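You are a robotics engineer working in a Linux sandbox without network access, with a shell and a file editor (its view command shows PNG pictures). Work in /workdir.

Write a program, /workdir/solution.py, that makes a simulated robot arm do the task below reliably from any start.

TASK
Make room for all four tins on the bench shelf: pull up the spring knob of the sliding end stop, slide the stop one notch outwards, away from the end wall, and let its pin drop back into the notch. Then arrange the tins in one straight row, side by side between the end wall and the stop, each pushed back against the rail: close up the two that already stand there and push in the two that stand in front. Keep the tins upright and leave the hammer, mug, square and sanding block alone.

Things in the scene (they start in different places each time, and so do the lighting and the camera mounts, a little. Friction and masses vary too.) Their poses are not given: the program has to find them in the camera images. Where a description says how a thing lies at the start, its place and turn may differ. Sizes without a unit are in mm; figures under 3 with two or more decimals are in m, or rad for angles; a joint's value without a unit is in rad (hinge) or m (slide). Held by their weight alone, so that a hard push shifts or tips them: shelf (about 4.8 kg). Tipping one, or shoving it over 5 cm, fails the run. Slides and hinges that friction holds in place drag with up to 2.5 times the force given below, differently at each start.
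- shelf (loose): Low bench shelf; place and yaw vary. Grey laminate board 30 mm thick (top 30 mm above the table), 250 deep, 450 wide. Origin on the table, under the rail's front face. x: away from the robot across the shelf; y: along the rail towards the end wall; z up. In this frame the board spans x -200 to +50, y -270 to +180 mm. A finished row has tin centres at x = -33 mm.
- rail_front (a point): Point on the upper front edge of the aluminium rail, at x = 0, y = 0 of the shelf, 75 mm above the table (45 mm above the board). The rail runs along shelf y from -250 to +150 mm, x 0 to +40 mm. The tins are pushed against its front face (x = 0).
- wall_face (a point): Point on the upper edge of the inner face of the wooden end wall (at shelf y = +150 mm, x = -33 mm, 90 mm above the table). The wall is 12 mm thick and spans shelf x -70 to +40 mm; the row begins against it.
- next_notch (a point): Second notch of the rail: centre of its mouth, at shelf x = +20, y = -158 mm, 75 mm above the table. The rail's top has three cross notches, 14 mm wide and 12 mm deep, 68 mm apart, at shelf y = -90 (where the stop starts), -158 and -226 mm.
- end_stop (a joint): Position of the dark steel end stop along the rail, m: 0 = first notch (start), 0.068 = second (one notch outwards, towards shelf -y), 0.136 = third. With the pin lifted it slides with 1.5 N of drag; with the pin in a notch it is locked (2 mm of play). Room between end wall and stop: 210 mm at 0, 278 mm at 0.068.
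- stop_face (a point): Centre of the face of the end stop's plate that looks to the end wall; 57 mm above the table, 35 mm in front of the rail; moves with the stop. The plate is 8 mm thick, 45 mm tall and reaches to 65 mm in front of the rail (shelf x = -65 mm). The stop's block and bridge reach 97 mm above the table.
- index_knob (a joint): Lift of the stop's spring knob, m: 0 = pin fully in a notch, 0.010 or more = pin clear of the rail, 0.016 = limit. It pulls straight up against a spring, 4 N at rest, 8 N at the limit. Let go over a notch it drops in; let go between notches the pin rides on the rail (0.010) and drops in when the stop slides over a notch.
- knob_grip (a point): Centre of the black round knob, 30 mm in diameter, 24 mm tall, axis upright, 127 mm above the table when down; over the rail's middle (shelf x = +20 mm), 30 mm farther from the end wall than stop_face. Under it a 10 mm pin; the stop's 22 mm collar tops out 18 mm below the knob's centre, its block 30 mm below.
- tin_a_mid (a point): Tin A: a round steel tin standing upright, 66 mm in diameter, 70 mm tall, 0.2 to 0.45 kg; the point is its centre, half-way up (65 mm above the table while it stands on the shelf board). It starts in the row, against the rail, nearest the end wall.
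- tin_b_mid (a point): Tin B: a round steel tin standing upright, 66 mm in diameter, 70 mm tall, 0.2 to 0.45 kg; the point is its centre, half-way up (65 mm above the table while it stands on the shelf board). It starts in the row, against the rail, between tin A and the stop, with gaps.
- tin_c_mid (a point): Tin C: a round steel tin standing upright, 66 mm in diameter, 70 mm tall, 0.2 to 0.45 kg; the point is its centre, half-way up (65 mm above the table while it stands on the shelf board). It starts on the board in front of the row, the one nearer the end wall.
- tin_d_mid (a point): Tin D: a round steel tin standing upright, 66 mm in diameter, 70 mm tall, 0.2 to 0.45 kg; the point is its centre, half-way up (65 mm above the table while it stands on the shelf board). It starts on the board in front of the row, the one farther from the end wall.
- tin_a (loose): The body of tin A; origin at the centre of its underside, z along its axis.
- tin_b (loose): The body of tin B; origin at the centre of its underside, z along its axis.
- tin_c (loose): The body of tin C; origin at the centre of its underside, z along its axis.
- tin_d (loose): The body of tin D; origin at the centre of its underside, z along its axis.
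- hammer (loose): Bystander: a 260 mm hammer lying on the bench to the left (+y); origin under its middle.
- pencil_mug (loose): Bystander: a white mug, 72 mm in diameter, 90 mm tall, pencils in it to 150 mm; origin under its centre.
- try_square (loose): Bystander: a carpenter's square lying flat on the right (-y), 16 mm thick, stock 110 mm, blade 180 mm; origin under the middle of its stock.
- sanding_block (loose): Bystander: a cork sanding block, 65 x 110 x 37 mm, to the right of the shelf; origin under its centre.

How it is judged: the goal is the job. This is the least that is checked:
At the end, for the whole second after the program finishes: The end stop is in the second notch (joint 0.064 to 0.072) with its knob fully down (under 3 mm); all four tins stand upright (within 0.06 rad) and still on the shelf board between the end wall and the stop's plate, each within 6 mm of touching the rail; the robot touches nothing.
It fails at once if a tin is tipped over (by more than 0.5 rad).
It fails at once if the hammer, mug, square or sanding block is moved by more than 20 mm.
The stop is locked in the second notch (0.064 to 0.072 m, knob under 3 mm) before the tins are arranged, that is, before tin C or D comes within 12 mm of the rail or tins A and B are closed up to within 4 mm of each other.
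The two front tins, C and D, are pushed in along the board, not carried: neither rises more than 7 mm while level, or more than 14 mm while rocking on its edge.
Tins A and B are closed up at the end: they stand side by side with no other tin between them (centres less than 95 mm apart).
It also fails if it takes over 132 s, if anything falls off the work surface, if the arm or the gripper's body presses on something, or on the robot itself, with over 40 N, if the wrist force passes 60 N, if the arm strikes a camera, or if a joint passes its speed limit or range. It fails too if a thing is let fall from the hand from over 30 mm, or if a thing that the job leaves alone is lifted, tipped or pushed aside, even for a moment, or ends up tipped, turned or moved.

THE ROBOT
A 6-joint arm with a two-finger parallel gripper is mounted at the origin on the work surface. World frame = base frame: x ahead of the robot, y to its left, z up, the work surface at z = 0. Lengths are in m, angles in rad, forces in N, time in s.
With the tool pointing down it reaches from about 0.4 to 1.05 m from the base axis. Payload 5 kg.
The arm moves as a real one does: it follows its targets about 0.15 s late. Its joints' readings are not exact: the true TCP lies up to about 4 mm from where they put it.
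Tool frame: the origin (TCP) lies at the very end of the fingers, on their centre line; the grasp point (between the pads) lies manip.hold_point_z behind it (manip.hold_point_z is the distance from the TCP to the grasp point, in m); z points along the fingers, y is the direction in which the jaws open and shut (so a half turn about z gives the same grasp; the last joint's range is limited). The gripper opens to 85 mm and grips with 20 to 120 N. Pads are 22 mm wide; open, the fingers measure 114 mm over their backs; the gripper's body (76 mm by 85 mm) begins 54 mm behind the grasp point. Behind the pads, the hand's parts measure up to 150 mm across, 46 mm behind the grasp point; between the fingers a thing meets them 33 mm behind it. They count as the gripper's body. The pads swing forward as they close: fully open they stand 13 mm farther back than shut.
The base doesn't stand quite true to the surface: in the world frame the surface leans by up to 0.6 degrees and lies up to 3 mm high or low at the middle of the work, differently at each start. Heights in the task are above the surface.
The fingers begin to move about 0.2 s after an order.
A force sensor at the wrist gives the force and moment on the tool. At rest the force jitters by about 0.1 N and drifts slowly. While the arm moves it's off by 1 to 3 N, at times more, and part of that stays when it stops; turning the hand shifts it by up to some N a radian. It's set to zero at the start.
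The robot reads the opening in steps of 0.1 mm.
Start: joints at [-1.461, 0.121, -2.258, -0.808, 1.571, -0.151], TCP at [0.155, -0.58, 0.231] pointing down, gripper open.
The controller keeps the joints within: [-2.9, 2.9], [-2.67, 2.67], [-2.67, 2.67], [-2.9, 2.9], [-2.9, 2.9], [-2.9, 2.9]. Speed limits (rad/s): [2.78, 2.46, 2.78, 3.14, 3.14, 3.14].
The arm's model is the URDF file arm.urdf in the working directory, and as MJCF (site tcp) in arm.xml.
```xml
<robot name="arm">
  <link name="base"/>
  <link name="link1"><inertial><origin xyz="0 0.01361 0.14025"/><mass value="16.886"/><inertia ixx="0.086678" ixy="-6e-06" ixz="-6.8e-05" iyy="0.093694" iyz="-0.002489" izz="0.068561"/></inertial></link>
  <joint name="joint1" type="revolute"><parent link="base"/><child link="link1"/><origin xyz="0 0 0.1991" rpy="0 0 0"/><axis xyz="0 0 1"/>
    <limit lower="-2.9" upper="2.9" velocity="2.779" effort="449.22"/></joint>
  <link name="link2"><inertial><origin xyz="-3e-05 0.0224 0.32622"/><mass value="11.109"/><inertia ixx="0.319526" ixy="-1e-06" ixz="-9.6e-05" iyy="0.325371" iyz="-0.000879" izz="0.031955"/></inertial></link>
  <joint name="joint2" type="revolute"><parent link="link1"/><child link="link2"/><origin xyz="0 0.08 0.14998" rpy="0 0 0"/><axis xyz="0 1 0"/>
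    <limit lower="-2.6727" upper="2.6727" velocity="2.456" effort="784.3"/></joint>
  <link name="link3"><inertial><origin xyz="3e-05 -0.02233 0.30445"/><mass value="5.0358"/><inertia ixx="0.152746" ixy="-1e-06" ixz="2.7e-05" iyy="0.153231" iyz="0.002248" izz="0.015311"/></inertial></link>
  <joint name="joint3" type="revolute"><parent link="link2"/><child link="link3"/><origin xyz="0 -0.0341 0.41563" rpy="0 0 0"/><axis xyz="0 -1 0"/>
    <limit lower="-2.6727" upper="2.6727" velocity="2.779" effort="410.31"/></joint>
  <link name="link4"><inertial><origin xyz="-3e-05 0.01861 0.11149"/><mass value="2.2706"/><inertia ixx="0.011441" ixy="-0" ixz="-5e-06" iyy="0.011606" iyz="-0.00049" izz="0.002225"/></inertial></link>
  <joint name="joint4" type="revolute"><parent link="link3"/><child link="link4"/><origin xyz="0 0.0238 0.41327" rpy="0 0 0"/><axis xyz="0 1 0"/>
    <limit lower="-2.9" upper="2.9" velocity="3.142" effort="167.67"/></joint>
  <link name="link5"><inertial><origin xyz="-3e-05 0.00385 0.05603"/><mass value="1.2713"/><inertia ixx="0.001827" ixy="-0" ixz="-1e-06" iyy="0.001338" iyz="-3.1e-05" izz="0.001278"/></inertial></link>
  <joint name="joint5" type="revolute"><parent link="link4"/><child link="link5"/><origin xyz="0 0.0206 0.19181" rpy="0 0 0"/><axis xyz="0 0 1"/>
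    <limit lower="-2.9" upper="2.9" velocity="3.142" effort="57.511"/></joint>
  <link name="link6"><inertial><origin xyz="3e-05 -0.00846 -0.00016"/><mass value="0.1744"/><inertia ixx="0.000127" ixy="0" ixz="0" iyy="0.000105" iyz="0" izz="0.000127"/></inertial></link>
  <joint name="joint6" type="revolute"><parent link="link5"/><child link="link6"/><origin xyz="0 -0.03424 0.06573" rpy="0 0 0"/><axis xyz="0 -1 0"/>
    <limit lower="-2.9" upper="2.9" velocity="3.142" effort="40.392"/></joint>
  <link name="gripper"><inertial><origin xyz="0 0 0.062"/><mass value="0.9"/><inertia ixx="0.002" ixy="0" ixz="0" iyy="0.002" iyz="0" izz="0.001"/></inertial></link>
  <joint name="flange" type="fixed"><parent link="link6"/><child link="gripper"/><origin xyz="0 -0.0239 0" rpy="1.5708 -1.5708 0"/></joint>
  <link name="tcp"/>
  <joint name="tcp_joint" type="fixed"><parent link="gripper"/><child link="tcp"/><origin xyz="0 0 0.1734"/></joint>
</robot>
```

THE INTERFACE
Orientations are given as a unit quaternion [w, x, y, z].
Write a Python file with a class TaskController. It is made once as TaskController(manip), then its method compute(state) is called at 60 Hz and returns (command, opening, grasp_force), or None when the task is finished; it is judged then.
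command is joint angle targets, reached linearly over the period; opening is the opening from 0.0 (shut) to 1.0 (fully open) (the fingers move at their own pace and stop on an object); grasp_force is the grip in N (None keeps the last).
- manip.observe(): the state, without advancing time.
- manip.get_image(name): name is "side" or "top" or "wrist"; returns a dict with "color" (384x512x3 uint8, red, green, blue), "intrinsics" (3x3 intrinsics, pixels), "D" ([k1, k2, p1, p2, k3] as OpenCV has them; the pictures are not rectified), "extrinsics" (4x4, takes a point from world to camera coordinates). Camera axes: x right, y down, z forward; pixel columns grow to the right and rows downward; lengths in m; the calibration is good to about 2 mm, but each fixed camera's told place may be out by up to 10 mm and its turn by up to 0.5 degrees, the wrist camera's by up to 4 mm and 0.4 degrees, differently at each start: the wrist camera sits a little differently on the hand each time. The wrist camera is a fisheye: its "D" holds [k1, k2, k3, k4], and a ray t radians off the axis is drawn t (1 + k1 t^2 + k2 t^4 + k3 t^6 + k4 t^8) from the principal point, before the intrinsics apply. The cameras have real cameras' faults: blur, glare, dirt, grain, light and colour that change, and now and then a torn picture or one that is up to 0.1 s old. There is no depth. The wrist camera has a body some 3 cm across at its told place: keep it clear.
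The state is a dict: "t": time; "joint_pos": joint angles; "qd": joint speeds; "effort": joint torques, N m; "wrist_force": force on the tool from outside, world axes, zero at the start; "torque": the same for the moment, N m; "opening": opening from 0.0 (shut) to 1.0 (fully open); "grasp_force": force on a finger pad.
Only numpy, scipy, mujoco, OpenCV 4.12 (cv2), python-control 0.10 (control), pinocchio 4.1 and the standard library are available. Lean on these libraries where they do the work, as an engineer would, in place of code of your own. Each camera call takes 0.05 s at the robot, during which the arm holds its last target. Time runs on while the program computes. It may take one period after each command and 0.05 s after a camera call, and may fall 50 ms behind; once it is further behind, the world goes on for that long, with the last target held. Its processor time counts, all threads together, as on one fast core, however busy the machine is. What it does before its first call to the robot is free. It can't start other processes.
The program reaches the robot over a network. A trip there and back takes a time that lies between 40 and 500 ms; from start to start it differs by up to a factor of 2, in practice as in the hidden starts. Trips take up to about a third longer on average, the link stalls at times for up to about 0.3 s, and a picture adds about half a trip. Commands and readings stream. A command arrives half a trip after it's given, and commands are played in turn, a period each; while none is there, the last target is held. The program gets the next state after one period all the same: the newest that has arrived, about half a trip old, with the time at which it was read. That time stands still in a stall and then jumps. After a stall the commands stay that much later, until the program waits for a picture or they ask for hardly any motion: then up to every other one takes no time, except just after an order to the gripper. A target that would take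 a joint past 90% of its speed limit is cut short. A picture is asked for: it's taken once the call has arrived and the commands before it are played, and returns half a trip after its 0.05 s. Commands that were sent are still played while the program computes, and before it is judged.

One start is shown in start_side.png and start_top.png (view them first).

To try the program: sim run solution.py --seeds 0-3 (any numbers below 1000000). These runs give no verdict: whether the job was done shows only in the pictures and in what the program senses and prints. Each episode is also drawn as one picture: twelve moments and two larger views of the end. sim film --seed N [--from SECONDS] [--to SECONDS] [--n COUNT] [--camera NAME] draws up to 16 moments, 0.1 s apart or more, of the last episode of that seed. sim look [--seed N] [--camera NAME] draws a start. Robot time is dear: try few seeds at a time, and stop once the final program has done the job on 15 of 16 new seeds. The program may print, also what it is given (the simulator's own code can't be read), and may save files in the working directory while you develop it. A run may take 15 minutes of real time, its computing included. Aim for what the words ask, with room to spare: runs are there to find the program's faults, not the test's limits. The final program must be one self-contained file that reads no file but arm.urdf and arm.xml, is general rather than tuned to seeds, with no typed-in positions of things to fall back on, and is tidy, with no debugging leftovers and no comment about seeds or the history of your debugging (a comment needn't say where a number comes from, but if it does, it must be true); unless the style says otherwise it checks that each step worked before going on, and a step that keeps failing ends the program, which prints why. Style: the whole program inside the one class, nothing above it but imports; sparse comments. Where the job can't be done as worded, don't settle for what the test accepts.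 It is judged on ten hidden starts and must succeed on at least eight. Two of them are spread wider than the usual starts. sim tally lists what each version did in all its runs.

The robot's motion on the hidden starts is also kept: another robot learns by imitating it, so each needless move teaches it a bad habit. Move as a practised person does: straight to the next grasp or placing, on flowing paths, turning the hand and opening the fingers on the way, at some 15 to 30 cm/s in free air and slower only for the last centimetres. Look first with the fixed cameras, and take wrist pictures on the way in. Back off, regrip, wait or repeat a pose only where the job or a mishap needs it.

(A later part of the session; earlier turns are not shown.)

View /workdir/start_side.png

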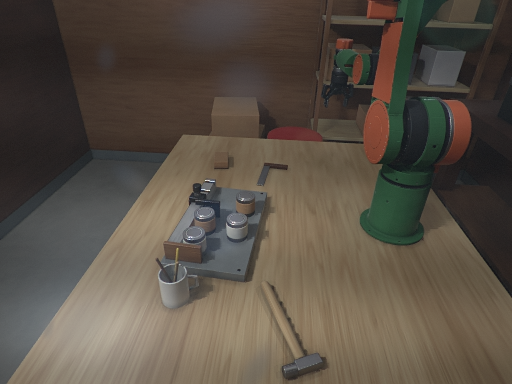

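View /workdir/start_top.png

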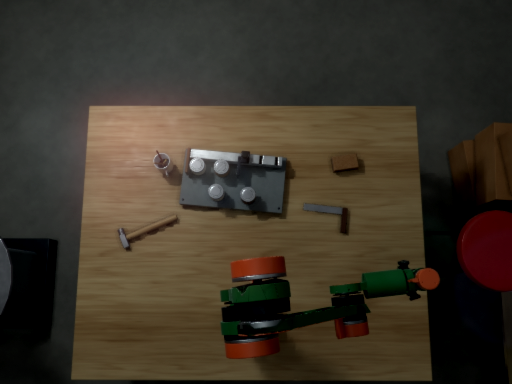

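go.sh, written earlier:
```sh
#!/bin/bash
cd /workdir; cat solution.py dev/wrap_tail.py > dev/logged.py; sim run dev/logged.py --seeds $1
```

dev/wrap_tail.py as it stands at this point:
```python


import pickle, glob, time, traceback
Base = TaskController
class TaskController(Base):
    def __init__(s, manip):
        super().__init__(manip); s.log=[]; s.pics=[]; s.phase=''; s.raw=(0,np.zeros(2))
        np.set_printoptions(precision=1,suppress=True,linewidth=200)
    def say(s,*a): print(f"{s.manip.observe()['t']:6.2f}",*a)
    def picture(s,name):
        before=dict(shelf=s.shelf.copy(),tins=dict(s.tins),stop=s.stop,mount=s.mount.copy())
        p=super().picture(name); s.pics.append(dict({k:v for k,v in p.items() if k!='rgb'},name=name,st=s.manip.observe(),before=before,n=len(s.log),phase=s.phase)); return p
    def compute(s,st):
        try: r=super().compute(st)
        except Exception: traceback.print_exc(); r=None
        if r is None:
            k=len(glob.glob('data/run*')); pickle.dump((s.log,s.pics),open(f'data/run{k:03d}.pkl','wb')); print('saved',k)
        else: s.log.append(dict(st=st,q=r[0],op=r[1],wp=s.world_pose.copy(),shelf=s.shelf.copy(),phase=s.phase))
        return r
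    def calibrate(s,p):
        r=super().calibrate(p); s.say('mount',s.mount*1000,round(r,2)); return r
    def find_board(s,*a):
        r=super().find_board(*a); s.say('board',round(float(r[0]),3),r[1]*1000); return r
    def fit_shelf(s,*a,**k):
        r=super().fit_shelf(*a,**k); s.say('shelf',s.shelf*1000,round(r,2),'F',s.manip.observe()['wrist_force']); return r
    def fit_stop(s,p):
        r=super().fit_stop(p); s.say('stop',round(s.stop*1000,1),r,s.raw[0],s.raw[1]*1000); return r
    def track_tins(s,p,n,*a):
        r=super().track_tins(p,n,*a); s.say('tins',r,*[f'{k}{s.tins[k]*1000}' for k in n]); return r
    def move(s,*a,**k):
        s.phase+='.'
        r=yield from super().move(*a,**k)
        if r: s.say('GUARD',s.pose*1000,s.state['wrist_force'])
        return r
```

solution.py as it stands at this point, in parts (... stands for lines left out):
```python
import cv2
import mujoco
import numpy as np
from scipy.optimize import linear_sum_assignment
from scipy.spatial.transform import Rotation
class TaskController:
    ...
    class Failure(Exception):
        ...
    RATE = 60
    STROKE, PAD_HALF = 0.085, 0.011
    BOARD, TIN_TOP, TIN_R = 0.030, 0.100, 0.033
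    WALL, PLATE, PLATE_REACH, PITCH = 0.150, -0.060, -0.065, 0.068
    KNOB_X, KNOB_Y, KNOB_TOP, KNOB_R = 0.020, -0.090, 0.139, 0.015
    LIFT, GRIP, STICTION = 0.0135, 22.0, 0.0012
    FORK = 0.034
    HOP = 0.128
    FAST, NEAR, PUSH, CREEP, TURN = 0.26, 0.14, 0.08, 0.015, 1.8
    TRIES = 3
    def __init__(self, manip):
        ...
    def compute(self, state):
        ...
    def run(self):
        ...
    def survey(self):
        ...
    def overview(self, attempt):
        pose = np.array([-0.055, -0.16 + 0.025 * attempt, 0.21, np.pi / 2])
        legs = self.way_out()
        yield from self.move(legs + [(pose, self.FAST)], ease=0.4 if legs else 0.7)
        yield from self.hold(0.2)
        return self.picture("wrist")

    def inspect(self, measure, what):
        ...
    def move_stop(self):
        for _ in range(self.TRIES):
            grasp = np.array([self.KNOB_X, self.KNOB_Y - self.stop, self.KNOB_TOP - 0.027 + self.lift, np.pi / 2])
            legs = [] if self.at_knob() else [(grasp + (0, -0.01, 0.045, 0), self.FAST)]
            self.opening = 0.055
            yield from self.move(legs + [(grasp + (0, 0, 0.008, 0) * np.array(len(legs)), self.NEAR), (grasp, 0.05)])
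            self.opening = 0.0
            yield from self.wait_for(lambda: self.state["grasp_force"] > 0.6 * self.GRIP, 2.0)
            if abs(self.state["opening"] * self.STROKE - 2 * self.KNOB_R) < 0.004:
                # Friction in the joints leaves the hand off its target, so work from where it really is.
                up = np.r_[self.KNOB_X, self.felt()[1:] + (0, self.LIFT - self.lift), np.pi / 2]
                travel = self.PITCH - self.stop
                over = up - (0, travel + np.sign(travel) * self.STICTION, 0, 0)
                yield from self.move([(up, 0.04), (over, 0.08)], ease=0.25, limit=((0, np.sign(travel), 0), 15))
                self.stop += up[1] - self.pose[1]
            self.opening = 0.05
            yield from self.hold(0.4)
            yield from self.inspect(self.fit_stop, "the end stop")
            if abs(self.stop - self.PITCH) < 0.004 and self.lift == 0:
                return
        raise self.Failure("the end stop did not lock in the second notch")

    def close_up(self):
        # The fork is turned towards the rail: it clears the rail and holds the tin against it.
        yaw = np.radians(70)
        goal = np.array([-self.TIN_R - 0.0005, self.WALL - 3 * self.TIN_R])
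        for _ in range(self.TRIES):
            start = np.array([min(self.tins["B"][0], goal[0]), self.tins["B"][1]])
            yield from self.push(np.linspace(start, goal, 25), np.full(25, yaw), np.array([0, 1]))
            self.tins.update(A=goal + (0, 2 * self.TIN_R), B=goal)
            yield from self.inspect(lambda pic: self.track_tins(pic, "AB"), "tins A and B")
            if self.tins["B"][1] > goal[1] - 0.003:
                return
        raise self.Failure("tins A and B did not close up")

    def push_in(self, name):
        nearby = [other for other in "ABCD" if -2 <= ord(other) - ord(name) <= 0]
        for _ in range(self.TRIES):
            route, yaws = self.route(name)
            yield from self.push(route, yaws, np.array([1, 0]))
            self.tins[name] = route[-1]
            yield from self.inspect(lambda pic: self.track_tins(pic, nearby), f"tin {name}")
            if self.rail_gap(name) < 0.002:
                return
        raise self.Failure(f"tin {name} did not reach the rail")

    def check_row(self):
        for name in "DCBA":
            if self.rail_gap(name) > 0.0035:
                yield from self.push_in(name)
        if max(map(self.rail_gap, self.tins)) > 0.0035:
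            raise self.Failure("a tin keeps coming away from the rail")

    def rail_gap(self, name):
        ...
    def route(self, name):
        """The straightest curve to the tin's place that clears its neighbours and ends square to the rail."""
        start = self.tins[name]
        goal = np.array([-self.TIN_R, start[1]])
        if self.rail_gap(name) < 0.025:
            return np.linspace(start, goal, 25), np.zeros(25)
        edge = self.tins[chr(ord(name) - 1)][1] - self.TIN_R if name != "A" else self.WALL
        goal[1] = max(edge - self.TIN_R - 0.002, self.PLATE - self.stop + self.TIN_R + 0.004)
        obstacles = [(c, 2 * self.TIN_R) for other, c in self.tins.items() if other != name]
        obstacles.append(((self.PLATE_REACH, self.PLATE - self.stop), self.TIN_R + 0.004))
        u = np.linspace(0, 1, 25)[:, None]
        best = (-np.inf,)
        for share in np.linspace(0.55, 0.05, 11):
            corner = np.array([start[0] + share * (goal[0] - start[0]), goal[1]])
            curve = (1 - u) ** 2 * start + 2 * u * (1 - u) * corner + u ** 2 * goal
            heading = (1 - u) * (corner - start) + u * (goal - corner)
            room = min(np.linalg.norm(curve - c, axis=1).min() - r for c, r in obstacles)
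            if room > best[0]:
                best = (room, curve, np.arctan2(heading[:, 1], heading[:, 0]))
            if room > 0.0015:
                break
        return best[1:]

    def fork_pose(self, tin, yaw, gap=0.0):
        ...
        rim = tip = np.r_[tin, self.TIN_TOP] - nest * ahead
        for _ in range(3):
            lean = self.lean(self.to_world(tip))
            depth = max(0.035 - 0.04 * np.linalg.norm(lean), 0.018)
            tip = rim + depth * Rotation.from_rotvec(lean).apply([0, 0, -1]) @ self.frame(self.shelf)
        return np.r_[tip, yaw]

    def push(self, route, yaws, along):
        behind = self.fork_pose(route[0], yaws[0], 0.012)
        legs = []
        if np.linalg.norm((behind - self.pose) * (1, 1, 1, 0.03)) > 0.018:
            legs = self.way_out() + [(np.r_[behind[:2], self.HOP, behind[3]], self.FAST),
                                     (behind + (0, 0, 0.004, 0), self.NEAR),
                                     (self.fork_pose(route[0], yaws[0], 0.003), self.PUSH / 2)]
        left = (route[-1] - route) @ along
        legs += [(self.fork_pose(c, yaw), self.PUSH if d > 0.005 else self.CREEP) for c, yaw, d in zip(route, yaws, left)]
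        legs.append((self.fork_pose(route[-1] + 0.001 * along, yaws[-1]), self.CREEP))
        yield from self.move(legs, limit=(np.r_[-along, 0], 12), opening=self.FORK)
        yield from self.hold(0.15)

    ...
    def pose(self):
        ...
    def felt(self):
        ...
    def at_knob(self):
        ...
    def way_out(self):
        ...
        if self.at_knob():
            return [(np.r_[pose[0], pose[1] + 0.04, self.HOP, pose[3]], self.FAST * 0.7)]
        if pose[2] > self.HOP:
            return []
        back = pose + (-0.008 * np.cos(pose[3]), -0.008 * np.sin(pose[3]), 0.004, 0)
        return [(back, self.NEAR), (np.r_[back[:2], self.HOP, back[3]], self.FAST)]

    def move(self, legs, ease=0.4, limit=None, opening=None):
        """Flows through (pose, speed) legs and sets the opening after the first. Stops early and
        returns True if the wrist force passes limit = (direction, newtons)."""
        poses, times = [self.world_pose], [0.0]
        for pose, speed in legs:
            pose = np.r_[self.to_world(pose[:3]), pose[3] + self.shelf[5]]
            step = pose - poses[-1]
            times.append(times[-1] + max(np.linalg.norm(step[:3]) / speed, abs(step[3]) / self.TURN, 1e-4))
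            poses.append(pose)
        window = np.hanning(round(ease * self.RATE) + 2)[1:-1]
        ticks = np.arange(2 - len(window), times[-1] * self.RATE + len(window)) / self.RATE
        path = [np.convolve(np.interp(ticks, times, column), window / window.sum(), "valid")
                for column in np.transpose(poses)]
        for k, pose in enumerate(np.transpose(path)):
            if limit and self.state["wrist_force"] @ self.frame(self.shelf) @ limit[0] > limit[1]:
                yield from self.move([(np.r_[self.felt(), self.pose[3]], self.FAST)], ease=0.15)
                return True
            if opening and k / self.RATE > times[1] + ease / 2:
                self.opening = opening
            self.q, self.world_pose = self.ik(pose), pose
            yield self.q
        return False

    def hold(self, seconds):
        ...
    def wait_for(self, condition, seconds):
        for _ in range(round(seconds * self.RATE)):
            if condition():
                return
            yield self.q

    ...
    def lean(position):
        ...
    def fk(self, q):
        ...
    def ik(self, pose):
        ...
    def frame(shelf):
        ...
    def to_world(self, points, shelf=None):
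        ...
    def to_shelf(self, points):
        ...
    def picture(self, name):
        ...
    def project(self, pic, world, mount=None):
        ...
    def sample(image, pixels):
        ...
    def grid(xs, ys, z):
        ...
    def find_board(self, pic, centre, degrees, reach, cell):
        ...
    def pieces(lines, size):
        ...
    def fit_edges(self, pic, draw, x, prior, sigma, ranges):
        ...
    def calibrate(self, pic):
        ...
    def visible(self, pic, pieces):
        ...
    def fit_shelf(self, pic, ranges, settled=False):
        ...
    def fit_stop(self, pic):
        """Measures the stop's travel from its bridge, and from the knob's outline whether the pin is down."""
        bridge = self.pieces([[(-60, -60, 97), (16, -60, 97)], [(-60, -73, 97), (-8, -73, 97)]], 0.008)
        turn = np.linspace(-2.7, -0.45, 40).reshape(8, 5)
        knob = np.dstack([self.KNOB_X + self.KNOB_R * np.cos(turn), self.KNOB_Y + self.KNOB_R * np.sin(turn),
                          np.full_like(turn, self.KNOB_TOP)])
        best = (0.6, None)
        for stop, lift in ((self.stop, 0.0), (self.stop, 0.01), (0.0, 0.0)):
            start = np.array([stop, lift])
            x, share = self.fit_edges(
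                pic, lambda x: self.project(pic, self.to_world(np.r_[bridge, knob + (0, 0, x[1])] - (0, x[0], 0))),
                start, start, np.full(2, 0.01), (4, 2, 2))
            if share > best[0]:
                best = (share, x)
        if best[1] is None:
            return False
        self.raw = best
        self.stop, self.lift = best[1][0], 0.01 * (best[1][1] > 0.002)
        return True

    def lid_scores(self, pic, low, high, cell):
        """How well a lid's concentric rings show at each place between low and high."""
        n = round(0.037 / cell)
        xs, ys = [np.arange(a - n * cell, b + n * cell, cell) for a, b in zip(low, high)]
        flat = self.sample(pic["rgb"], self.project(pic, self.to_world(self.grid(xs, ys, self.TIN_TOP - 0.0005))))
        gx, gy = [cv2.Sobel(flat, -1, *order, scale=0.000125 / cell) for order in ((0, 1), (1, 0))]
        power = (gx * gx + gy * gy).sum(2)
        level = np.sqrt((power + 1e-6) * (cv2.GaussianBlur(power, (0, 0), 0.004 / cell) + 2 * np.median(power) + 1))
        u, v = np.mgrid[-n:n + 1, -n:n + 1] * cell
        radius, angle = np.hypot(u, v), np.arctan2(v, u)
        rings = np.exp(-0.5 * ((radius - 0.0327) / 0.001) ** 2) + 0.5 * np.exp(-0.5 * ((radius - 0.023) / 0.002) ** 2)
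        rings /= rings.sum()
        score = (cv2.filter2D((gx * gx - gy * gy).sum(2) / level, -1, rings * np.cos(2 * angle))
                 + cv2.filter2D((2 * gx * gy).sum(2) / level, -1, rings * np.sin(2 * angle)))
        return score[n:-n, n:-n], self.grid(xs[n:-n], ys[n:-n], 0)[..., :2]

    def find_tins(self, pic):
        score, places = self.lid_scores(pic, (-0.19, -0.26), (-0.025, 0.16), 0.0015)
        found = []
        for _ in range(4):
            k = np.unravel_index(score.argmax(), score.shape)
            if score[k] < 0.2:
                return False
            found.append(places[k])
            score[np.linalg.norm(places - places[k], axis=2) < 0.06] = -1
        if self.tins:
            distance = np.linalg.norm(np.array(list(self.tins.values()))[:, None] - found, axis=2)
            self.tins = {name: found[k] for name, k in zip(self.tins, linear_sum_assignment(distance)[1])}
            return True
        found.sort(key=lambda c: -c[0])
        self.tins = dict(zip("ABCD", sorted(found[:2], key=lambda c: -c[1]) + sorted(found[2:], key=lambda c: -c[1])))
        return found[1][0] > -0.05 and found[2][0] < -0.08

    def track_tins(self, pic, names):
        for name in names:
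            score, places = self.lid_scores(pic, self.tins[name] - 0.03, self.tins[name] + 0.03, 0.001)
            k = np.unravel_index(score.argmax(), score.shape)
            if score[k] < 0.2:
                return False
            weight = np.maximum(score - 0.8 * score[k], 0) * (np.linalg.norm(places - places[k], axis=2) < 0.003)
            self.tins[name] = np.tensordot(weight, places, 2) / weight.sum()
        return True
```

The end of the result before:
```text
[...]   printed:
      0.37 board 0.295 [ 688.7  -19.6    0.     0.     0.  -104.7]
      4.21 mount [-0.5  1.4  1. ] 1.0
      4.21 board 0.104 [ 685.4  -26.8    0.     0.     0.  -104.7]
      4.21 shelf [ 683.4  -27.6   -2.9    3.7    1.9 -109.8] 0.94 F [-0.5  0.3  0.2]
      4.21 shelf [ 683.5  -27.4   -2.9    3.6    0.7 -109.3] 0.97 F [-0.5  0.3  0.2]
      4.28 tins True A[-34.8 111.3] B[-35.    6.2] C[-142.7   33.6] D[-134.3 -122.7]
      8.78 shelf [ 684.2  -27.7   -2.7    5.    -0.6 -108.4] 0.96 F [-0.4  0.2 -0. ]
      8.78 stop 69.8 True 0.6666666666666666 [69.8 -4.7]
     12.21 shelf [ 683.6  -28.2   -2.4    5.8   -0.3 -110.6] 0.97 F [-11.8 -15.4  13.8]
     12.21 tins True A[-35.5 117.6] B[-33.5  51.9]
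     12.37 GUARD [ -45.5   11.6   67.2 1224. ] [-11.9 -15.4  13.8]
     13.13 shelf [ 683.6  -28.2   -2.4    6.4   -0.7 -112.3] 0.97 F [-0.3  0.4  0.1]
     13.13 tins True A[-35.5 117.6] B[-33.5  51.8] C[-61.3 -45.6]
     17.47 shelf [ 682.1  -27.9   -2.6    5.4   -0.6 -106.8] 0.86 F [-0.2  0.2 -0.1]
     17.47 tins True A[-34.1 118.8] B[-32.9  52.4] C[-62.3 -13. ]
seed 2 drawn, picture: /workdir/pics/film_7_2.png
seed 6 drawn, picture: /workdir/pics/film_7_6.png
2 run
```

```bash
cd /workdir; sim film --seed 2 --from 11 --to 19 --n 12 --camera wrist; sim film --seed 6 --from 12 --to 22 --n 16 --camera side; cat > dev/an.py <<'E'
import sys,pickle,cv2,numpy as np
sys.path.insert(0,'.');from solution import TaskController as T
np.set_printoptions(precision=1,suppress=True,linewidth=200)
class M:
    def get_image(s,n):return s.l
    def observe(s):return s.l['st']
for k in map(int,sys.argv[1:]):
    log,pics=pickle.load(open(f'data/run{k:03d}.pkl','rb'));m=M();v=T(m);print('run',k)
    for l in pics[2:]:
        m.l=l;p=v.picture('wrist');b=l['before'];v.shelf,v.tins,v.stop,v.mount=b['shelf'],dict(b['tins']),b['stop'],b['mount']
        v.fit_shelf(p,(5,3,2),True);v.state=l['st'];h=v.felt()
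        sc,pl=v.lid_scores(p,(-0.19, -0.26), (-0.025, 0.16), 0.0015);o=[]
        for n,c in v.tins.items():
            near=np.linalg.norm(pl-c,axis=2)<.012;o.append(round(float(sc[near].max()),2));sc[near]=0
        v.track_tins(p,'AB' if l is pics[3] else [n for n in 'ABCD' if v.tins[n][0]>-.04][-1:])
        n=min(v.tins,key=lambda n:np.linalg.norm(v.tins[n]-h[:2]));pos,ax=p['tool']
        rel=(v.to_world(np.r_[v.tins[n],h[2]])-pos)@ax*1000
        print('  ',o,'false',round(float(sc.max()),2),n,'in tool',rel[:2],'cmd-act',(v.to_shelf(log[l['n']-1]['wp'][:3])-h)*1000,'F',l['st']['wrist_force']@v.frame(v.shelf))
E
python dev/an.py 0 1; python dev/plot.py 1
```

View /tmp/z.png

```text
picture: /workdir/pics/part_0_2.png
picture: /workdir/pics/part_1_6.png
run 0
   [0.64, 0.83, 0.84, 0.92] false 0.48 B in tool [154.1 -55.7] cmd-act [ 0.3 -0.3  0.3] F [-0.9  0.3 -0. ]
   [0.78, 0.75, 0.76, 0.09] false 0.44 B in tool [38.9 -0.5] cmd-act [0.4 1.  0.4] F [-8.  -9.4  5.6]
   [0.78, 0.7, 0.64, 0.17] false 0.37 C in tool [37.9  0.3] cmd-act [ 0.2 -0.   0. ] F [-3.  -0.4  1.9]
   [0.75, 0.73, 0.76, 0.6] false 0.37 D in tool [38.2  0.3] cmd-act [ 0.2  0.  -0. ] F [-4.6 -0.5  3.4]
run 1
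   [0.72, 0.88, 0.88, 0.84] false 0.52 B in tool [141.8 -55.3] cmd-act [0.2 0.6 0.1] F [-0.9 -1.2  0. ]
   [0.87, 0.57, 0.72, 0.06] false 0.36 B in tool [38.2  0.1] cmd-act [-0.1  0.3 -0. ] F [-1.2 -6.8  2.3]
   [0.82, 0.65, 0.76, 0.37] false 0.34 C in tool [38.6 -0.3] cmd-act [ 0.1 -0.  -0. ] F [-1.6 -0.2  0.7]
   [0.68, 0.61, 0.72, 0.72] false 0.38 D in tool [38.9 -0.4] cmd-act [0.2 0.1 0. ] F [-1.5 -0.2  0.5]
```

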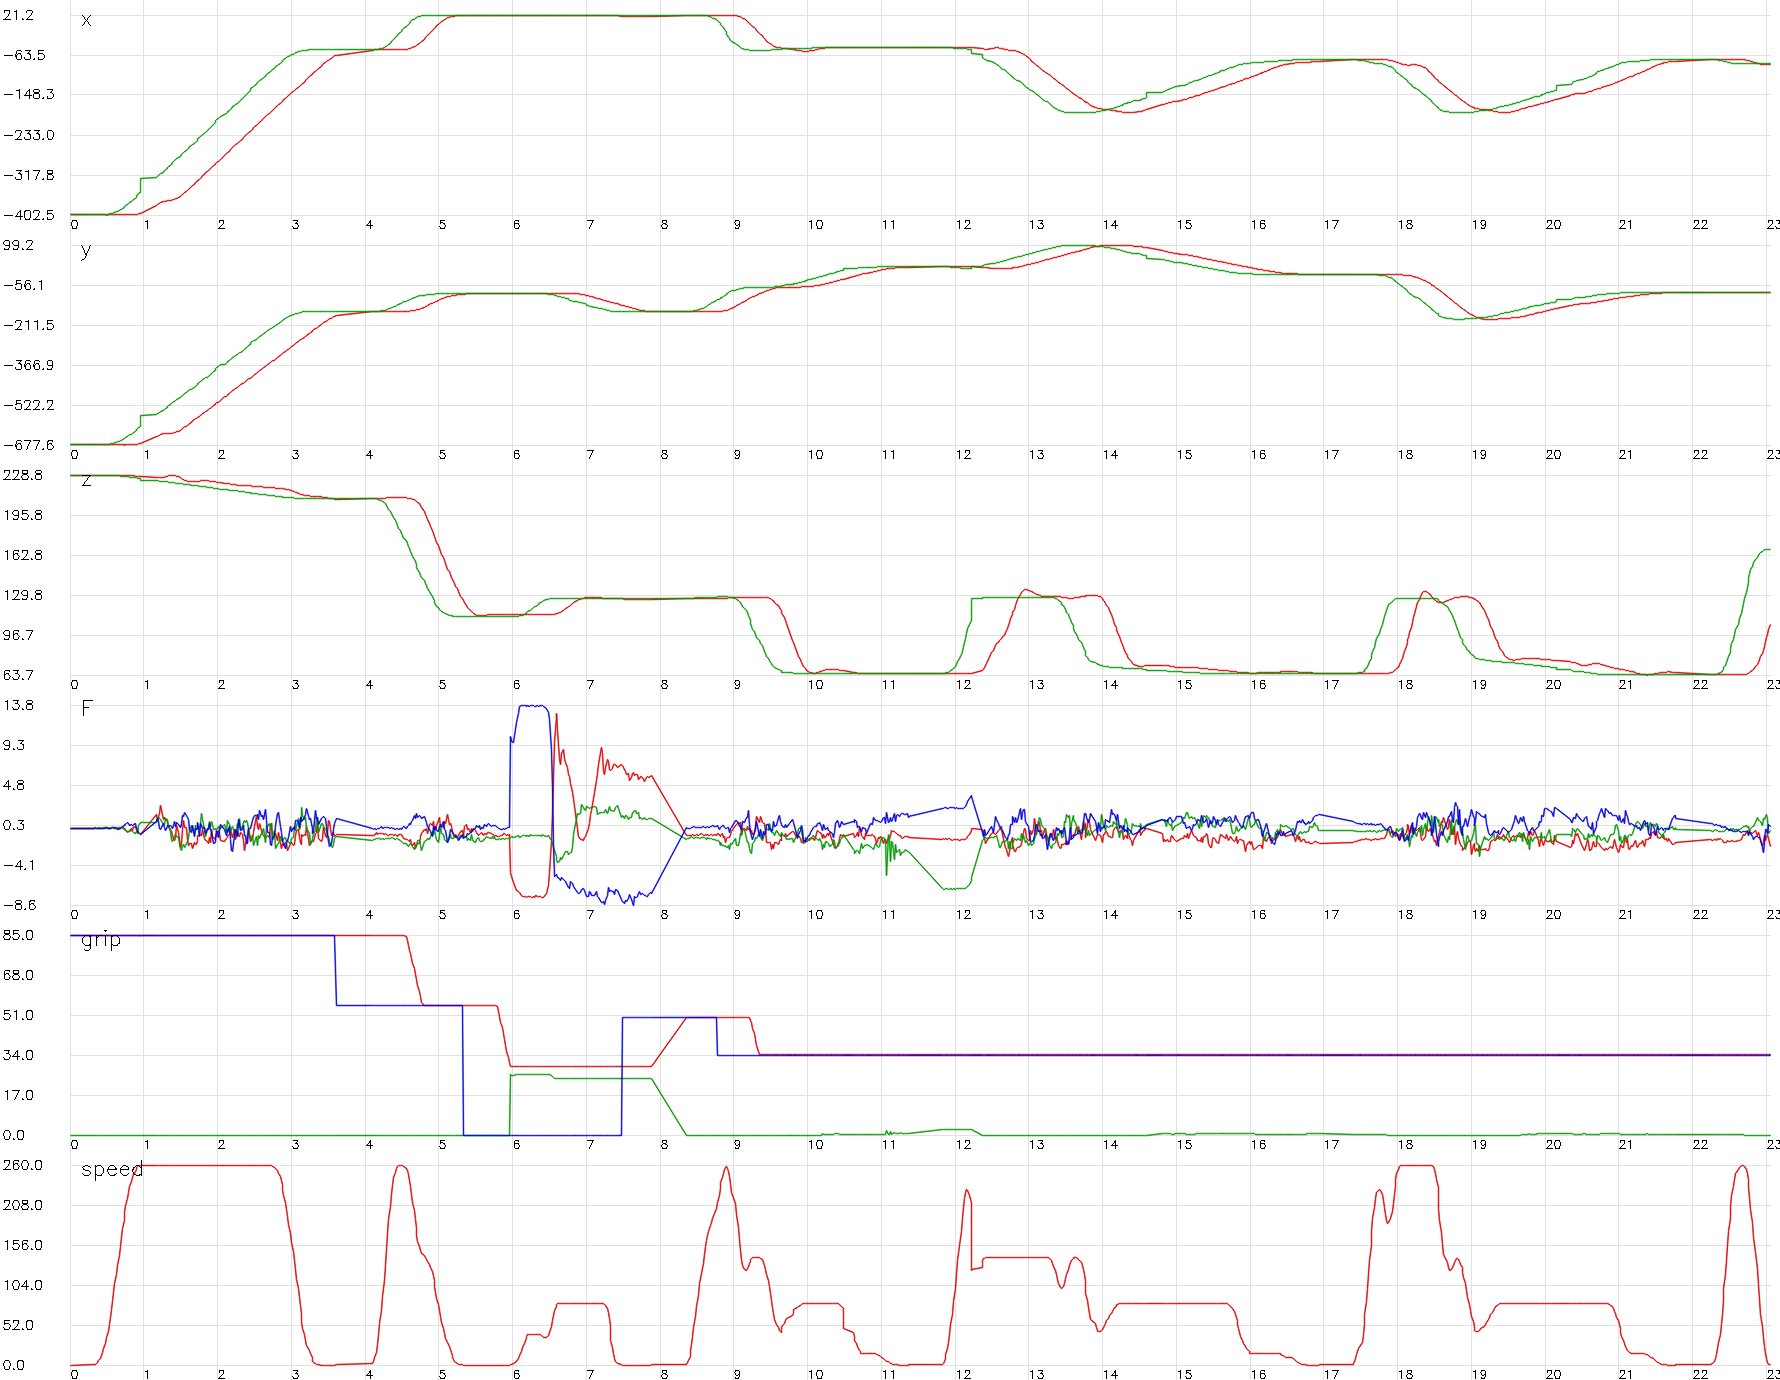

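View /workdir/pics/part_0_2.png

View /workdir/pics/part_1_6.png

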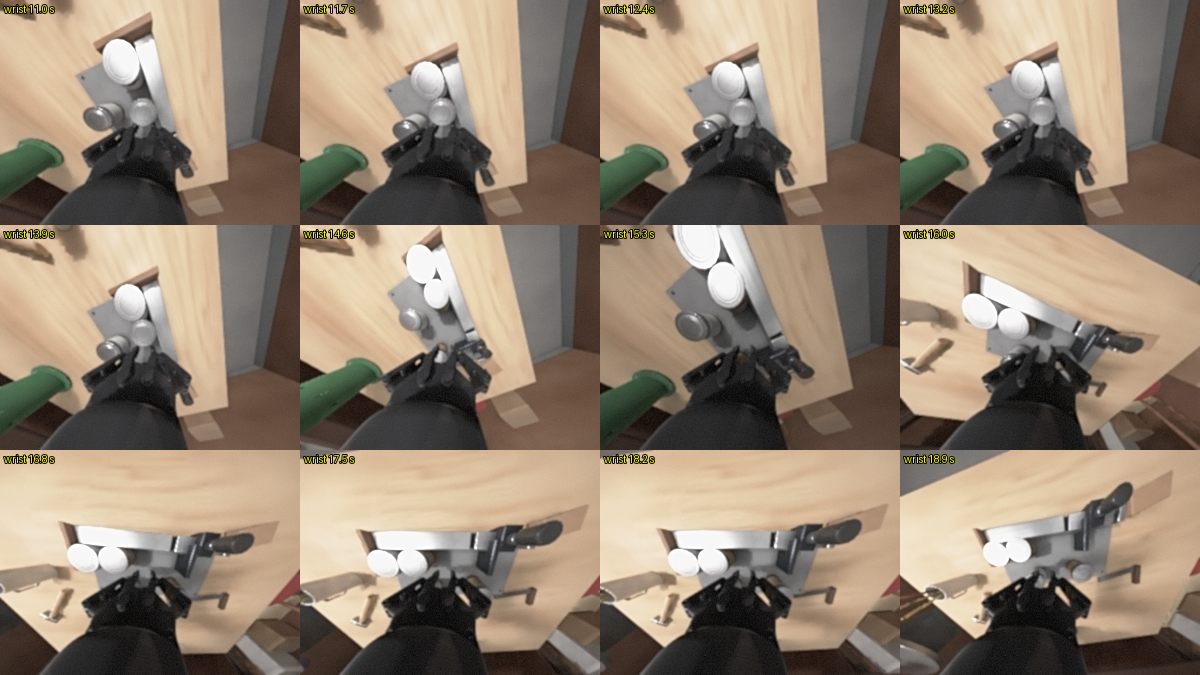

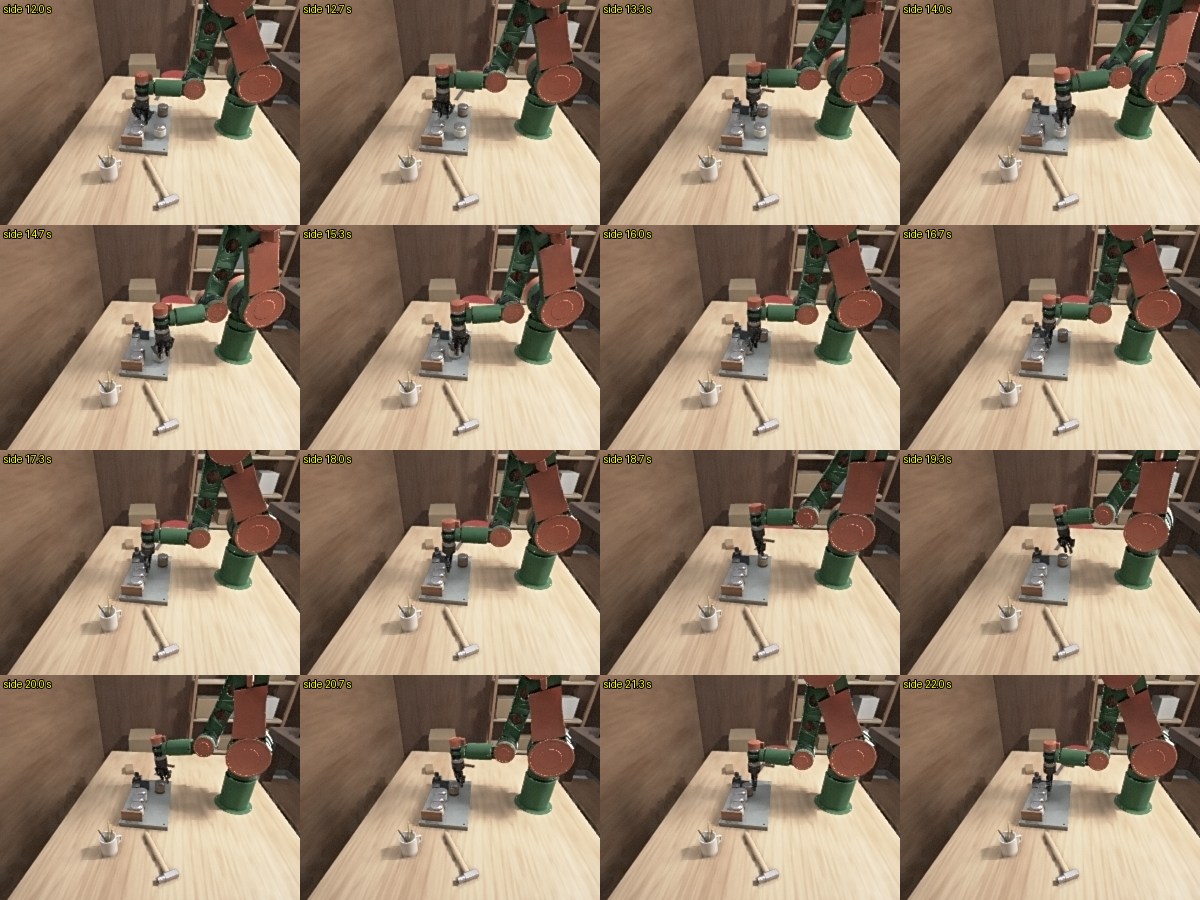

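```bash
cd /workdir; python - <<'E'
s=open('solution.py').read()
a=s.index("        u, v = np.mgrid");b=s.index("    def find_tins")
s=s[:a]+'''        u, v = np.mgrid[-n:n + 1, -n:n + 1] * cell
        radius, angle = np.hypot(u, v), np.arctan2(v, u)
        rings = np.exp(-0.5 * ((radius - 0.0327) / 0.001) ** 2) + 0.5 * np.exp(-0.5 * ((radius - 0.023) / 0.002) ** 2)
        straight, diagonal = (gx * gx - gy * gy).sum(2) / level, (2 * gx * gy).sum(2) / level
        sectors = []
        for k in range(8):
            arc = rings * (np.floor(angle * 4 / np.pi) % 8 == k)
            arc /= arc.sum()
            sectors.append(cv2.filter2D(straight, -1, arc * np.cos(2 * angle))
                           + cv2.filter2D(diagonal, -1, arc * np.sin(2 * angle)))
        # Stray edges light up a few sectors, a lid nearly all of them.
        score = np.sort(sectors, axis=0)[SL].mean(0)
        return score[n:-n, n:-n], self.grid(xs[n:-n], ys[n:-n], 0)[..., :2]

'''+s[b:]
open('/tmp/sol_t.py','w').write(s)
E
for sl in 0:5 1:5 1:4; do echo $sl; mkdir -p /tmp/t; sed "s/\[SL\]/[$sl]/" /tmp/sol_t.py > /tmp/t/solution.py; sed "s#sys.path.insert(0,'.')#sys.path.insert(0,'/tmp/t')#" dev/an.py > /tmp/t/an.py; python -B /tmp/t/an.py 0 1 | cut -c1-80; done
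```

```text
0:5
run 0
   [0.52, 0.72, 0.77, 0.88] false 0.27 B in tool [153.6 -55.8] cmd-act [ 0.3 -0.
   [0.73, 0.61, 0.64, 0.02] false 0.33 B in tool [38.8  0.1] cmd-act [0.4 1.  0.
   [0.67, 0.64, 0.47, 0.06] false 0.27 C in tool [38.3  0.4] cmd-act [ 0.2 -0.  
   [0.66, 0.64, 0.66, 0.43] false 0.3 D in tool [38.7  0.4] cmd-act [ 0.2  0.  -
run 1
   [0.59, 0.8, 0.82, 0.83] false 0.35 B in tool [141.9 -55.4] cmd-act [0.2 0.6 0
   [0.78, 0.42, 0.64, -0.03] false 0.27 B in tool [38.9  0.2] cmd-act [-0.1  0.3
   [0.75, 0.56, 0.63, 0.1] false 0.3 C in tool [38.6 -0.1] cmd-act [ 0.1 -0.  -0
   [0.59, 0.48, 0.62, 0.62] false 0.29 D in tool [38.8 -0.1] cmd-act [0.2 0.1 0.
1:5
run 0
   [0.64, 0.75, 0.8, 0.89] false 0.33 B in tool [153.7 -55.8] cmd-act [ 0.3 -0.3
   [0.75, 0.66, 0.72, 0.04] false 0.36 B in tool [38.7  0. ] cmd-act [0.4 1.  0.
   [0.71, 0.7, 0.53, 0.09] false 0.31 C in tool [38.2  0.3] cmd-act [ 0.2 -0.   
   [0.69, 0.67, 0.7, 0.47] false 0.39 D in tool [38.5  0.3] cmd-act [ 0.2  0.  -
run 1
   [0.63, 0.84, 0.84, 0.84] false 0.38 B in tool [142.  -55.4] cmd-act [0.2 0.6 
   [0.84, 0.5, 0.69, 0.03] false 0.29 B in tool [38.5  0. ] cmd-act [-0.1  0.3 -
   [0.81, 0.6, 0.69, 0.16] false 0.32 C in tool [38.6 -0.2] cmd-act [ 0.1 -0.  -
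   [0.63, 0.53, 0.69, 0.65] false 0.31 D in tool [38.7 -0.1] cmd-act [0.2 0.1 0.
1:4
run 0
   [0.6, 0.72, 0.77, 0.87] false 0.3 B in tool [153.4 -55.9] cmd-act [ 0.3 -0.3 
   [0.74, 0.64, 0.67, 0.02] false 0.34 B in tool [38.7  0.1] cmd-act [0.4 1.  0.
   [0.67, 0.67, 0.46, 0.04] false 0.31 C in tool [38.6  0.3] cmd-act [ 0.2 -0.  
   [0.67, 0.64, 0.65, 0.41] false 0.37 D in tool [38.9  0.4] cmd-act [ 0.2  0.  
run 1
   [0.61, 0.8, 0.83, 0.83] false 0.36 B in tool [141.8 -55.4] cmd-act [0.2 0.6 0
   [0.81, 0.45, 0.65, 0.01] false 0.27 B in tool [38.7  0. ] cmd-act [-0.1  0.3 
   [0.78, 0.56, 0.67, 0.12] false 0.3 C in tool [38.6 -0.1] cmd-act [ 0.1 -0.  -
   [0.6, 0.47, 0.67, 0.63] false 0.3 D in tool [38.7 -0. ] cmd-act [0.2 0.1 0. ]
```

```bash
cd /workdir; python - <<'E'
s=open('/tmp/sol_t.py').read().replace('[SL]','[1:5]')
s=s.replace('''        gx, gy = [cv2.Sobel''','''        flat = cv2.GaussianBlur(flat, (0, 0), 0.0007 / cell)
        gx, gy = [cv2.Sobel''')
s=s.replace("self.tins[name] - 0.03, self.tins[name] + 0.03","self.tins[name] - 0.012, self.tins[name] + 0.012").replace("score[k] < 0.2:","score[k] < self.LID_SCORE:").replace("    TRIES = 3","    LID_SCORE = 0.35\n    TRIES = 3")
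a=s.index("    def close_up");b=s.index("    def check_row")
s=s[:a]+'''    def close_up(self):
        # The fork is turned towards the rail: it clears the rail and keeps the tin close to it.
        yaw = np.radians(70)
        goal = np.array([-self.TIN_R - 0.001, self.WALL - 3 * self.TIN_R])
        for attempt in range(self.TRIES):
            start = np.array([min(self.tins["B"][0], goal[0]), self.tins["B"][1]])
            yield from self.push("B", np.linspace(start, goal + (0, 0.001 * attempt), 25), np.full(25, yaw), (0, 1))
            self.tins["A"][1] = max(self.tins["A"][1], self.tins["B"][1] + 2 * self.TIN_R)
            yield from self.inspect(lambda pic: self.track_tins(pic, "AB"), "tins A and B")
            if self.tins["B"][1] > goal[1] - 0.003:
                return
        raise self.Failure("tins A and B did not close up")

    def push_in(self, name):
        nearby = [other for other in "ABCD" if -2 <= ord(other) - ord(name) <= 0]
        for _ in range(self.TRIES):
            yield from self.push(name, *self.route(name), (1, 0))
            yield from self.inspect(lambda pic: self.track_tins(pic, nearby), f"tin {name}")
            if self.rail_gap(name) < 0.002:
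                return
        raise self.Failure(f"tin {name} did not reach the rail")

'''+s[b:]
a=s.index("    def push(self");b=s.index("    # Motion")
s=s[:a]+'''    def push(self, name, route, yaws, along):
        behind = self.fork_pose(route[0], yaws[0], 0.012)
        legs = []
        if np.linalg.norm((behind - self.pose) * (1, 1, 1, 0.03)) > 0.018:
            legs = self.way_out() + [(np.r_[behind[:2], self.HOP, behind[3]], self.FAST),
                                     (behind + (0, 0, 0.004, 0), self.NEAR),
                                     (self.fork_pose(route[0], yaws[0], 0.003), self.PUSH / 2)]
        guard = (len(legs), np.r_[along, 0], 12)
        for centre, yaw, left in zip(route, yaws, (route[-1] - route) @ along):
            legs.append((self.fork_pose(centre, yaw), self.PUSH if left > 0.004 else self.CREEP))
        yield from self.move(legs, guard=guard, opening=self.FORK)
        yield from self.hold(0.15)
        reached = np.argmin([np.linalg.norm(pose - self.pose) for pose, _ in legs[guard[0]:]])
        self.tins[name] = route[reached]

'''+s[b:]
s=s.replace('''ease=0.4, limit=None, opening=None):
        """Flows through (pose, speed) legs and sets the opening after the first. Stops early and
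        returns True if the wrist force passes limit = (direction, newtons)."""''','''ease=0.5, guard=None, opening=None):
        """Flows through (pose, speed) legs and sets the opening after the first. With guard = (leg,
        direction, newtons) it stops if, from that leg on, the hand presses that hard that way."""''')
s=s.replace('''            if limit and self.state["wrist_force"] @ self.frame(self.shelf) @ limit[0] > limit[1]:
                yield from self.move([(np.r_[self.felt(), self.pose[3]], self.FAST)], ease=0.15)
                return True
            if opening and k / self.RATE > times[1] + ease / 2:
''','''            now = k / self.RATE - ease / 2
            if guard and now > times[guard[0]]:
                if -self.state["wrist_force"] @ self.frame(self.shelf) @ guard[1] > guard[2]:
                    yield from self.move([(np.r_[self.felt(), self.pose[3]], self.FAST)], ease=0.15)
                    return
            if opening and now > times[1]:
''').replace('''            yield self.q
        return False
''','''            yield self.q
''')
s=s.replace("ease=0.25, limit=((0, np.sign(travel), 0), 15))","ease=0.25, guard=(1, (0, -np.sign(travel), 0), 15))").replace("ease=0.4 if legs else 0.7","ease=0.5 if legs else 0.7")
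s=s.replace("goal = np.array([-self.TIN_R, start[1]])","goal = np.array([0.001 - self.TIN_R, start[1]])")
s=s.replace('''            legs = [] if self.at_knob() else [(grasp + (0, -0.01, 0.045, 0), self.FAST)]
            self.opening = 0.055
            yield from self.move(legs + [(grasp + (0, 0, 0.008, 0) * np.array(len(legs)), self.NEAR), (grasp, 0.05)])
''','''            way_in = [(grasp + (0, -0.01, 0.045, 0), self.FAST), (grasp + (0, 0, 0.006, 0), self.NEAR)]
            self.opening = 0.055
            yield from self.move(([] if self.at_knob() else way_in) + [(grasp, 0.05)], ease=0.4)
''')
s=s.replace("np.full_like(turn, self.KNOB_TOP)","np.full_like(turn, self.KNOB_TOP - 0.003)").replace("(best[1][1] > 0.002)","(best[1][1] > 0.004)")
open('solution.py','w').write(s)
w=open('dev/wrap_tail.py').read()
w=w.replace("        if r: s.say('GUARD',s.pose*1000,s.state['wrist_force'])\n","        if k.get('ease')==0.15: s.say('GUARD',s.pose*1000,s.state['wrist_force'])\n")
w=w.replace("phase=s.phase)); return p","phase=s.phase)); s.save(); return p").replace("            k=len(glob.glob('data/run*')); pickle.dump((s.log,s.pics),open(f'data/run{k:03d}.pkl','wb')); print('saved',k)","            s.save()")
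w=w.replace("    def say(","    k=None\n    def save(s):\n        if s.k is None: s.k=len(glob.glob('data/run*')); print('run',s.k)\n        with open(f'data/run{s.k:03d}.pkl','wb') as f: pickle.dump((s.log,s.pics),f)\n    def say(")
w=w.replace("s.say('tins',r,*[f'{k}{s.tins[k]*1000}' for k in n])","s.say('tins',r,*[f'{k}{s.tins[k]*1000}' for k in n],s.sc[-len(n):])")
w+='''    sc=[]
    def lid_scores(s,*a):
        r=super().lid_scores(*a); s.sc.append(round(float(r[0].max()),2)); return r
'''
open('dev/wrap_tail.py','w').write(w)
E
python dev/an.py 0 1 | cut -c1-80; dev/go.sh 2,4,8
```

```text
run 0
   [0.65, 0.75, 0.8, 0.88] false 0.33 B in tool [153.7 -55.8] cmd-act [ 0.3 -0.3
   [0.74, 0.65, 0.72, 0.04] false 0.37 B in tool [38.8  0.2] cmd-act [0.4 1.  0.
   [0.7, 0.69, 0.51, 0.1] false 0.31 C in tool [38.2  0.4] cmd-act [ 0.2 -0.   0
   [0.68, 0.66, 0.7, 0.45] false 0.4 D in tool [38.4  0.3] cmd-act [ 0.2  0.  -0
run 1
   [0.63, 0.84, 0.85, 0.84] false 0.39 B in tool [142.  -55.3] cmd-act [0.2 0.6 
   [0.85, 0.48, 0.69, 0.04] false 0.31 B in tool [38.3 -0.2] cmd-act [-0.1  0.3 
   [0.8, 0.6, 0.69, 0.16] false 0.33 C in tool [38.6 -0.2] cmd-act [ 0.1 -0.  -0
   [0.64, 0.53, 0.68, 0.64] false 0.31 D in tool [38.5 -0.2] cmd-act [0.2 0.1 0.
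seed 2: ran (24.85 s, 0.22 s of it while the program computed)
  peaks (forces smoothed over 0.04 s; joint_speed as a share of its limit): {'wrist_N': 35.2, 'joint_speed': 0.6}
  printed:
    run 2
      0.37 board 0.295 [ 688.7  -19.6    0.     0.     0.  -104.7]
      4.21 mount [-0.5  1.4  1. ] 1.0
      4.21 board 0.104 [ 685.4  -26.8    0.     0.     0.  -104.7]
      4.21 shelf [ 683.4  -27.6   -2.9    3.7    1.9 -109.8] 0.94 F [-0.5  0.3  0.2]
      4.28 shelf [ 683.5  -27.4   -2.9    3.6    0.7 -109.3] 0.97 F [-0.4  0.3  0.2]
      4.33 tins True A[-34.6 111.3] B[-35.    5.9] C[-143.    33.8] D[-133.8 -122.9] [0.71, 0.84, 0.86, 0.73]
      8.79 shelf [ 684.4  -27.8   -2.6    4.8   -0.8 -108. ] 0.96 F [-0.3  0.2  0.2]
      8.79 stop 68.5 True 0.6666666666666666 [68.5 -0. ]
     12.26 shelf [ 683.1  -29.    -2.4    5.6   -0.4 -109.3] 0.97 F [-16.  -14.   16.5]
     12.26 tins True A[-36.  117.5] B[-33.3  51.8] [0.76, 0.71]
     17.42 shelf [ 683.7  -28.8   -2.6    4.6   -0.2 -111.1] 0.81 F [-21.5  -0.7  19.7]
     17.47 tins True A[-35.9 118.4] B[-33.8  51.6] C[-33.6 -18.3] [0.74, 0.73, 0.79]
     22.08 shelf [ 683.   -28.7   -2.5    5.    -0.2 -107.9] 0.9 F [-0.9 -0.1  1.2]
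     22.23 tins True B[-32.   51.9] C[-32.6 -17.7] D[-32.9 -86.8] [0.65, 0.73, 0.74]
    Done: the stop is in the second notch and the four tins stand in a row.
seed 4: ran (24.35 s, 0.23 s of it while the program computed)
  peaks (forces smoothed over 0.04 s; joint_speed as a share of its limit): {'wrist_N': 13.38, 'joint_speed': 0.62}
  printed:
    run 3
      0.41 board 0.308 [ 616.5  -37.2    0.     0.     0.  -104.7]
      3.97 mount [-0.6 -2.5  1.3] 0.95
      3.97 board 0.162 [ 628.1  -45.9    0.     0.     0.  -104.7]
      3.97 shelf [ 625.5  -47.2   -0.7   -1.3    3.7 -105.8] 0.93 F [ 1.1  0.5 -0.1]
      3.97 shelf [ 625.4  -47.2   -0.7   -1.1    2.9 -105.9] 1.0 F [ 1.1  0.5 -0.1]
      3.97 tins True A[-35.1 102.9] B[-32.8   1.5] C[-141.5   45. ] D[-133.8 -110. ] [0.71, 0.82, 0.84, 0.59]
      8.55 shelf [ 624.5  -46.9   -0.7   -2.     3.7 -106.7] 0.96 F [ 1.   0.6 -0.2]
      8.55 stop 66.8 True 1.0 [66.8  0.9]
     11.90 shelf [ 624.1  -47.5   -0.4   -1.6    4.5 -107.6] 1.0 F [ 1.2 -1.8  2.4]
     11.90 tins True A[-34.3 116.4] B[-33.3  50.2] [0.79, 0.74]
     17.14 shelf [ 623.7  -46.1   -1.1   -0.1    4.5 -105.8] 0.95 F [-7.6 -2.5  8.9]
     17.18 tins True A[-34.6 117.8] B[-33.1  50.9] C[-32.5 -18.9] [0.88, 0.64, 0.85]
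     21.73 shelf [ 623.6  -45.9   -0.8    0.     4.5 -105.6] 0.86 F [-0.1 -0.2  0.7]
     21.79 tins True B[-34.2  51.1] C[-32.6 -18.9] D[-32.9 -87. ] [0.63, 0.74, 0.8]
    Done: the stop is in the second notch and the four tins stand in a row.
seed 8: ran (25.42 s, 0.23 s of it while the program computed)
  peaks (forces smoothed over 0.04 s; joint_speed as a share of its limit): {'wrist_N': 36.64, 'joint_speed': 0.57}
  printed:
    run 4
      0.51 board 0.364 [606.3  73.    0.    0.    0.   52.4]
      4.63 mount [-2.9  0.1 -0.8] 1.0
      4.63 board 0.155 [612.3  82.3   0.    0.    0.   69.8]
      4.63 shelf [610.8  81.   -2.6  -0.    2.2  55.6] 0.92 F [1.3 1.5 0.1]
      4.71 shelf [610.8  81.   -2.6  -0.    1.2  55.8] 0.99 F [1.2 1.5 0. ]
      4.76 tins True A[-34.1 102.7] B[-36.1  -2.3] C[-146.1   -4.3] D[-144.3 -128.2] [0.75, 0.96, 0.83, 0.83]
      9.36 shelf [611.4  80.7  -3.    0.8   1.6  56.9] 0.99 F [1.2 1.8 0.1]
      9.36 stop 68.6 True 0.9583333333333334 [68.6 -1.3]
     12.90 shelf [609.5  80.1  -3.3   0.7   1.3  56.4] 0.97 F [-12.7 -10.4  13.9]
     12.90 tins True A[-35.  117.4] B[-32.4  51.4] [1.01, 0.71]
     17.79 shelf [608.6  79.1  -2.9  -0.9   1.7  58.9] 1.0 F [-9.6 -0.  10.4]
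     17.85 tins True A[-35.  118.6] B[-33.3  51.8] C[-32.9 -17. ] [0.72, 0.68, 0.53]
     22.72 shelf [609.3  79.6  -2.8  -2.2   2.   54.4] 0.97 F [ 0.6 -0.1  0.7]
     22.73 tins True B[-33.7  51.3] C[-33.6 -17.3] D[-33.6 -87. ] [0.54, 0.79, 0.64]
    Done: the stop is in the second notch and the four tins stand in a row.
seed 2 drawn, picture: /workdir/pics/film_10_2.png
seed 4 drawn, picture: /workdir/pics/film_10_4.png
seed 8 drawn, picture: /workdir/pics/film_10_8.png
3 run
```

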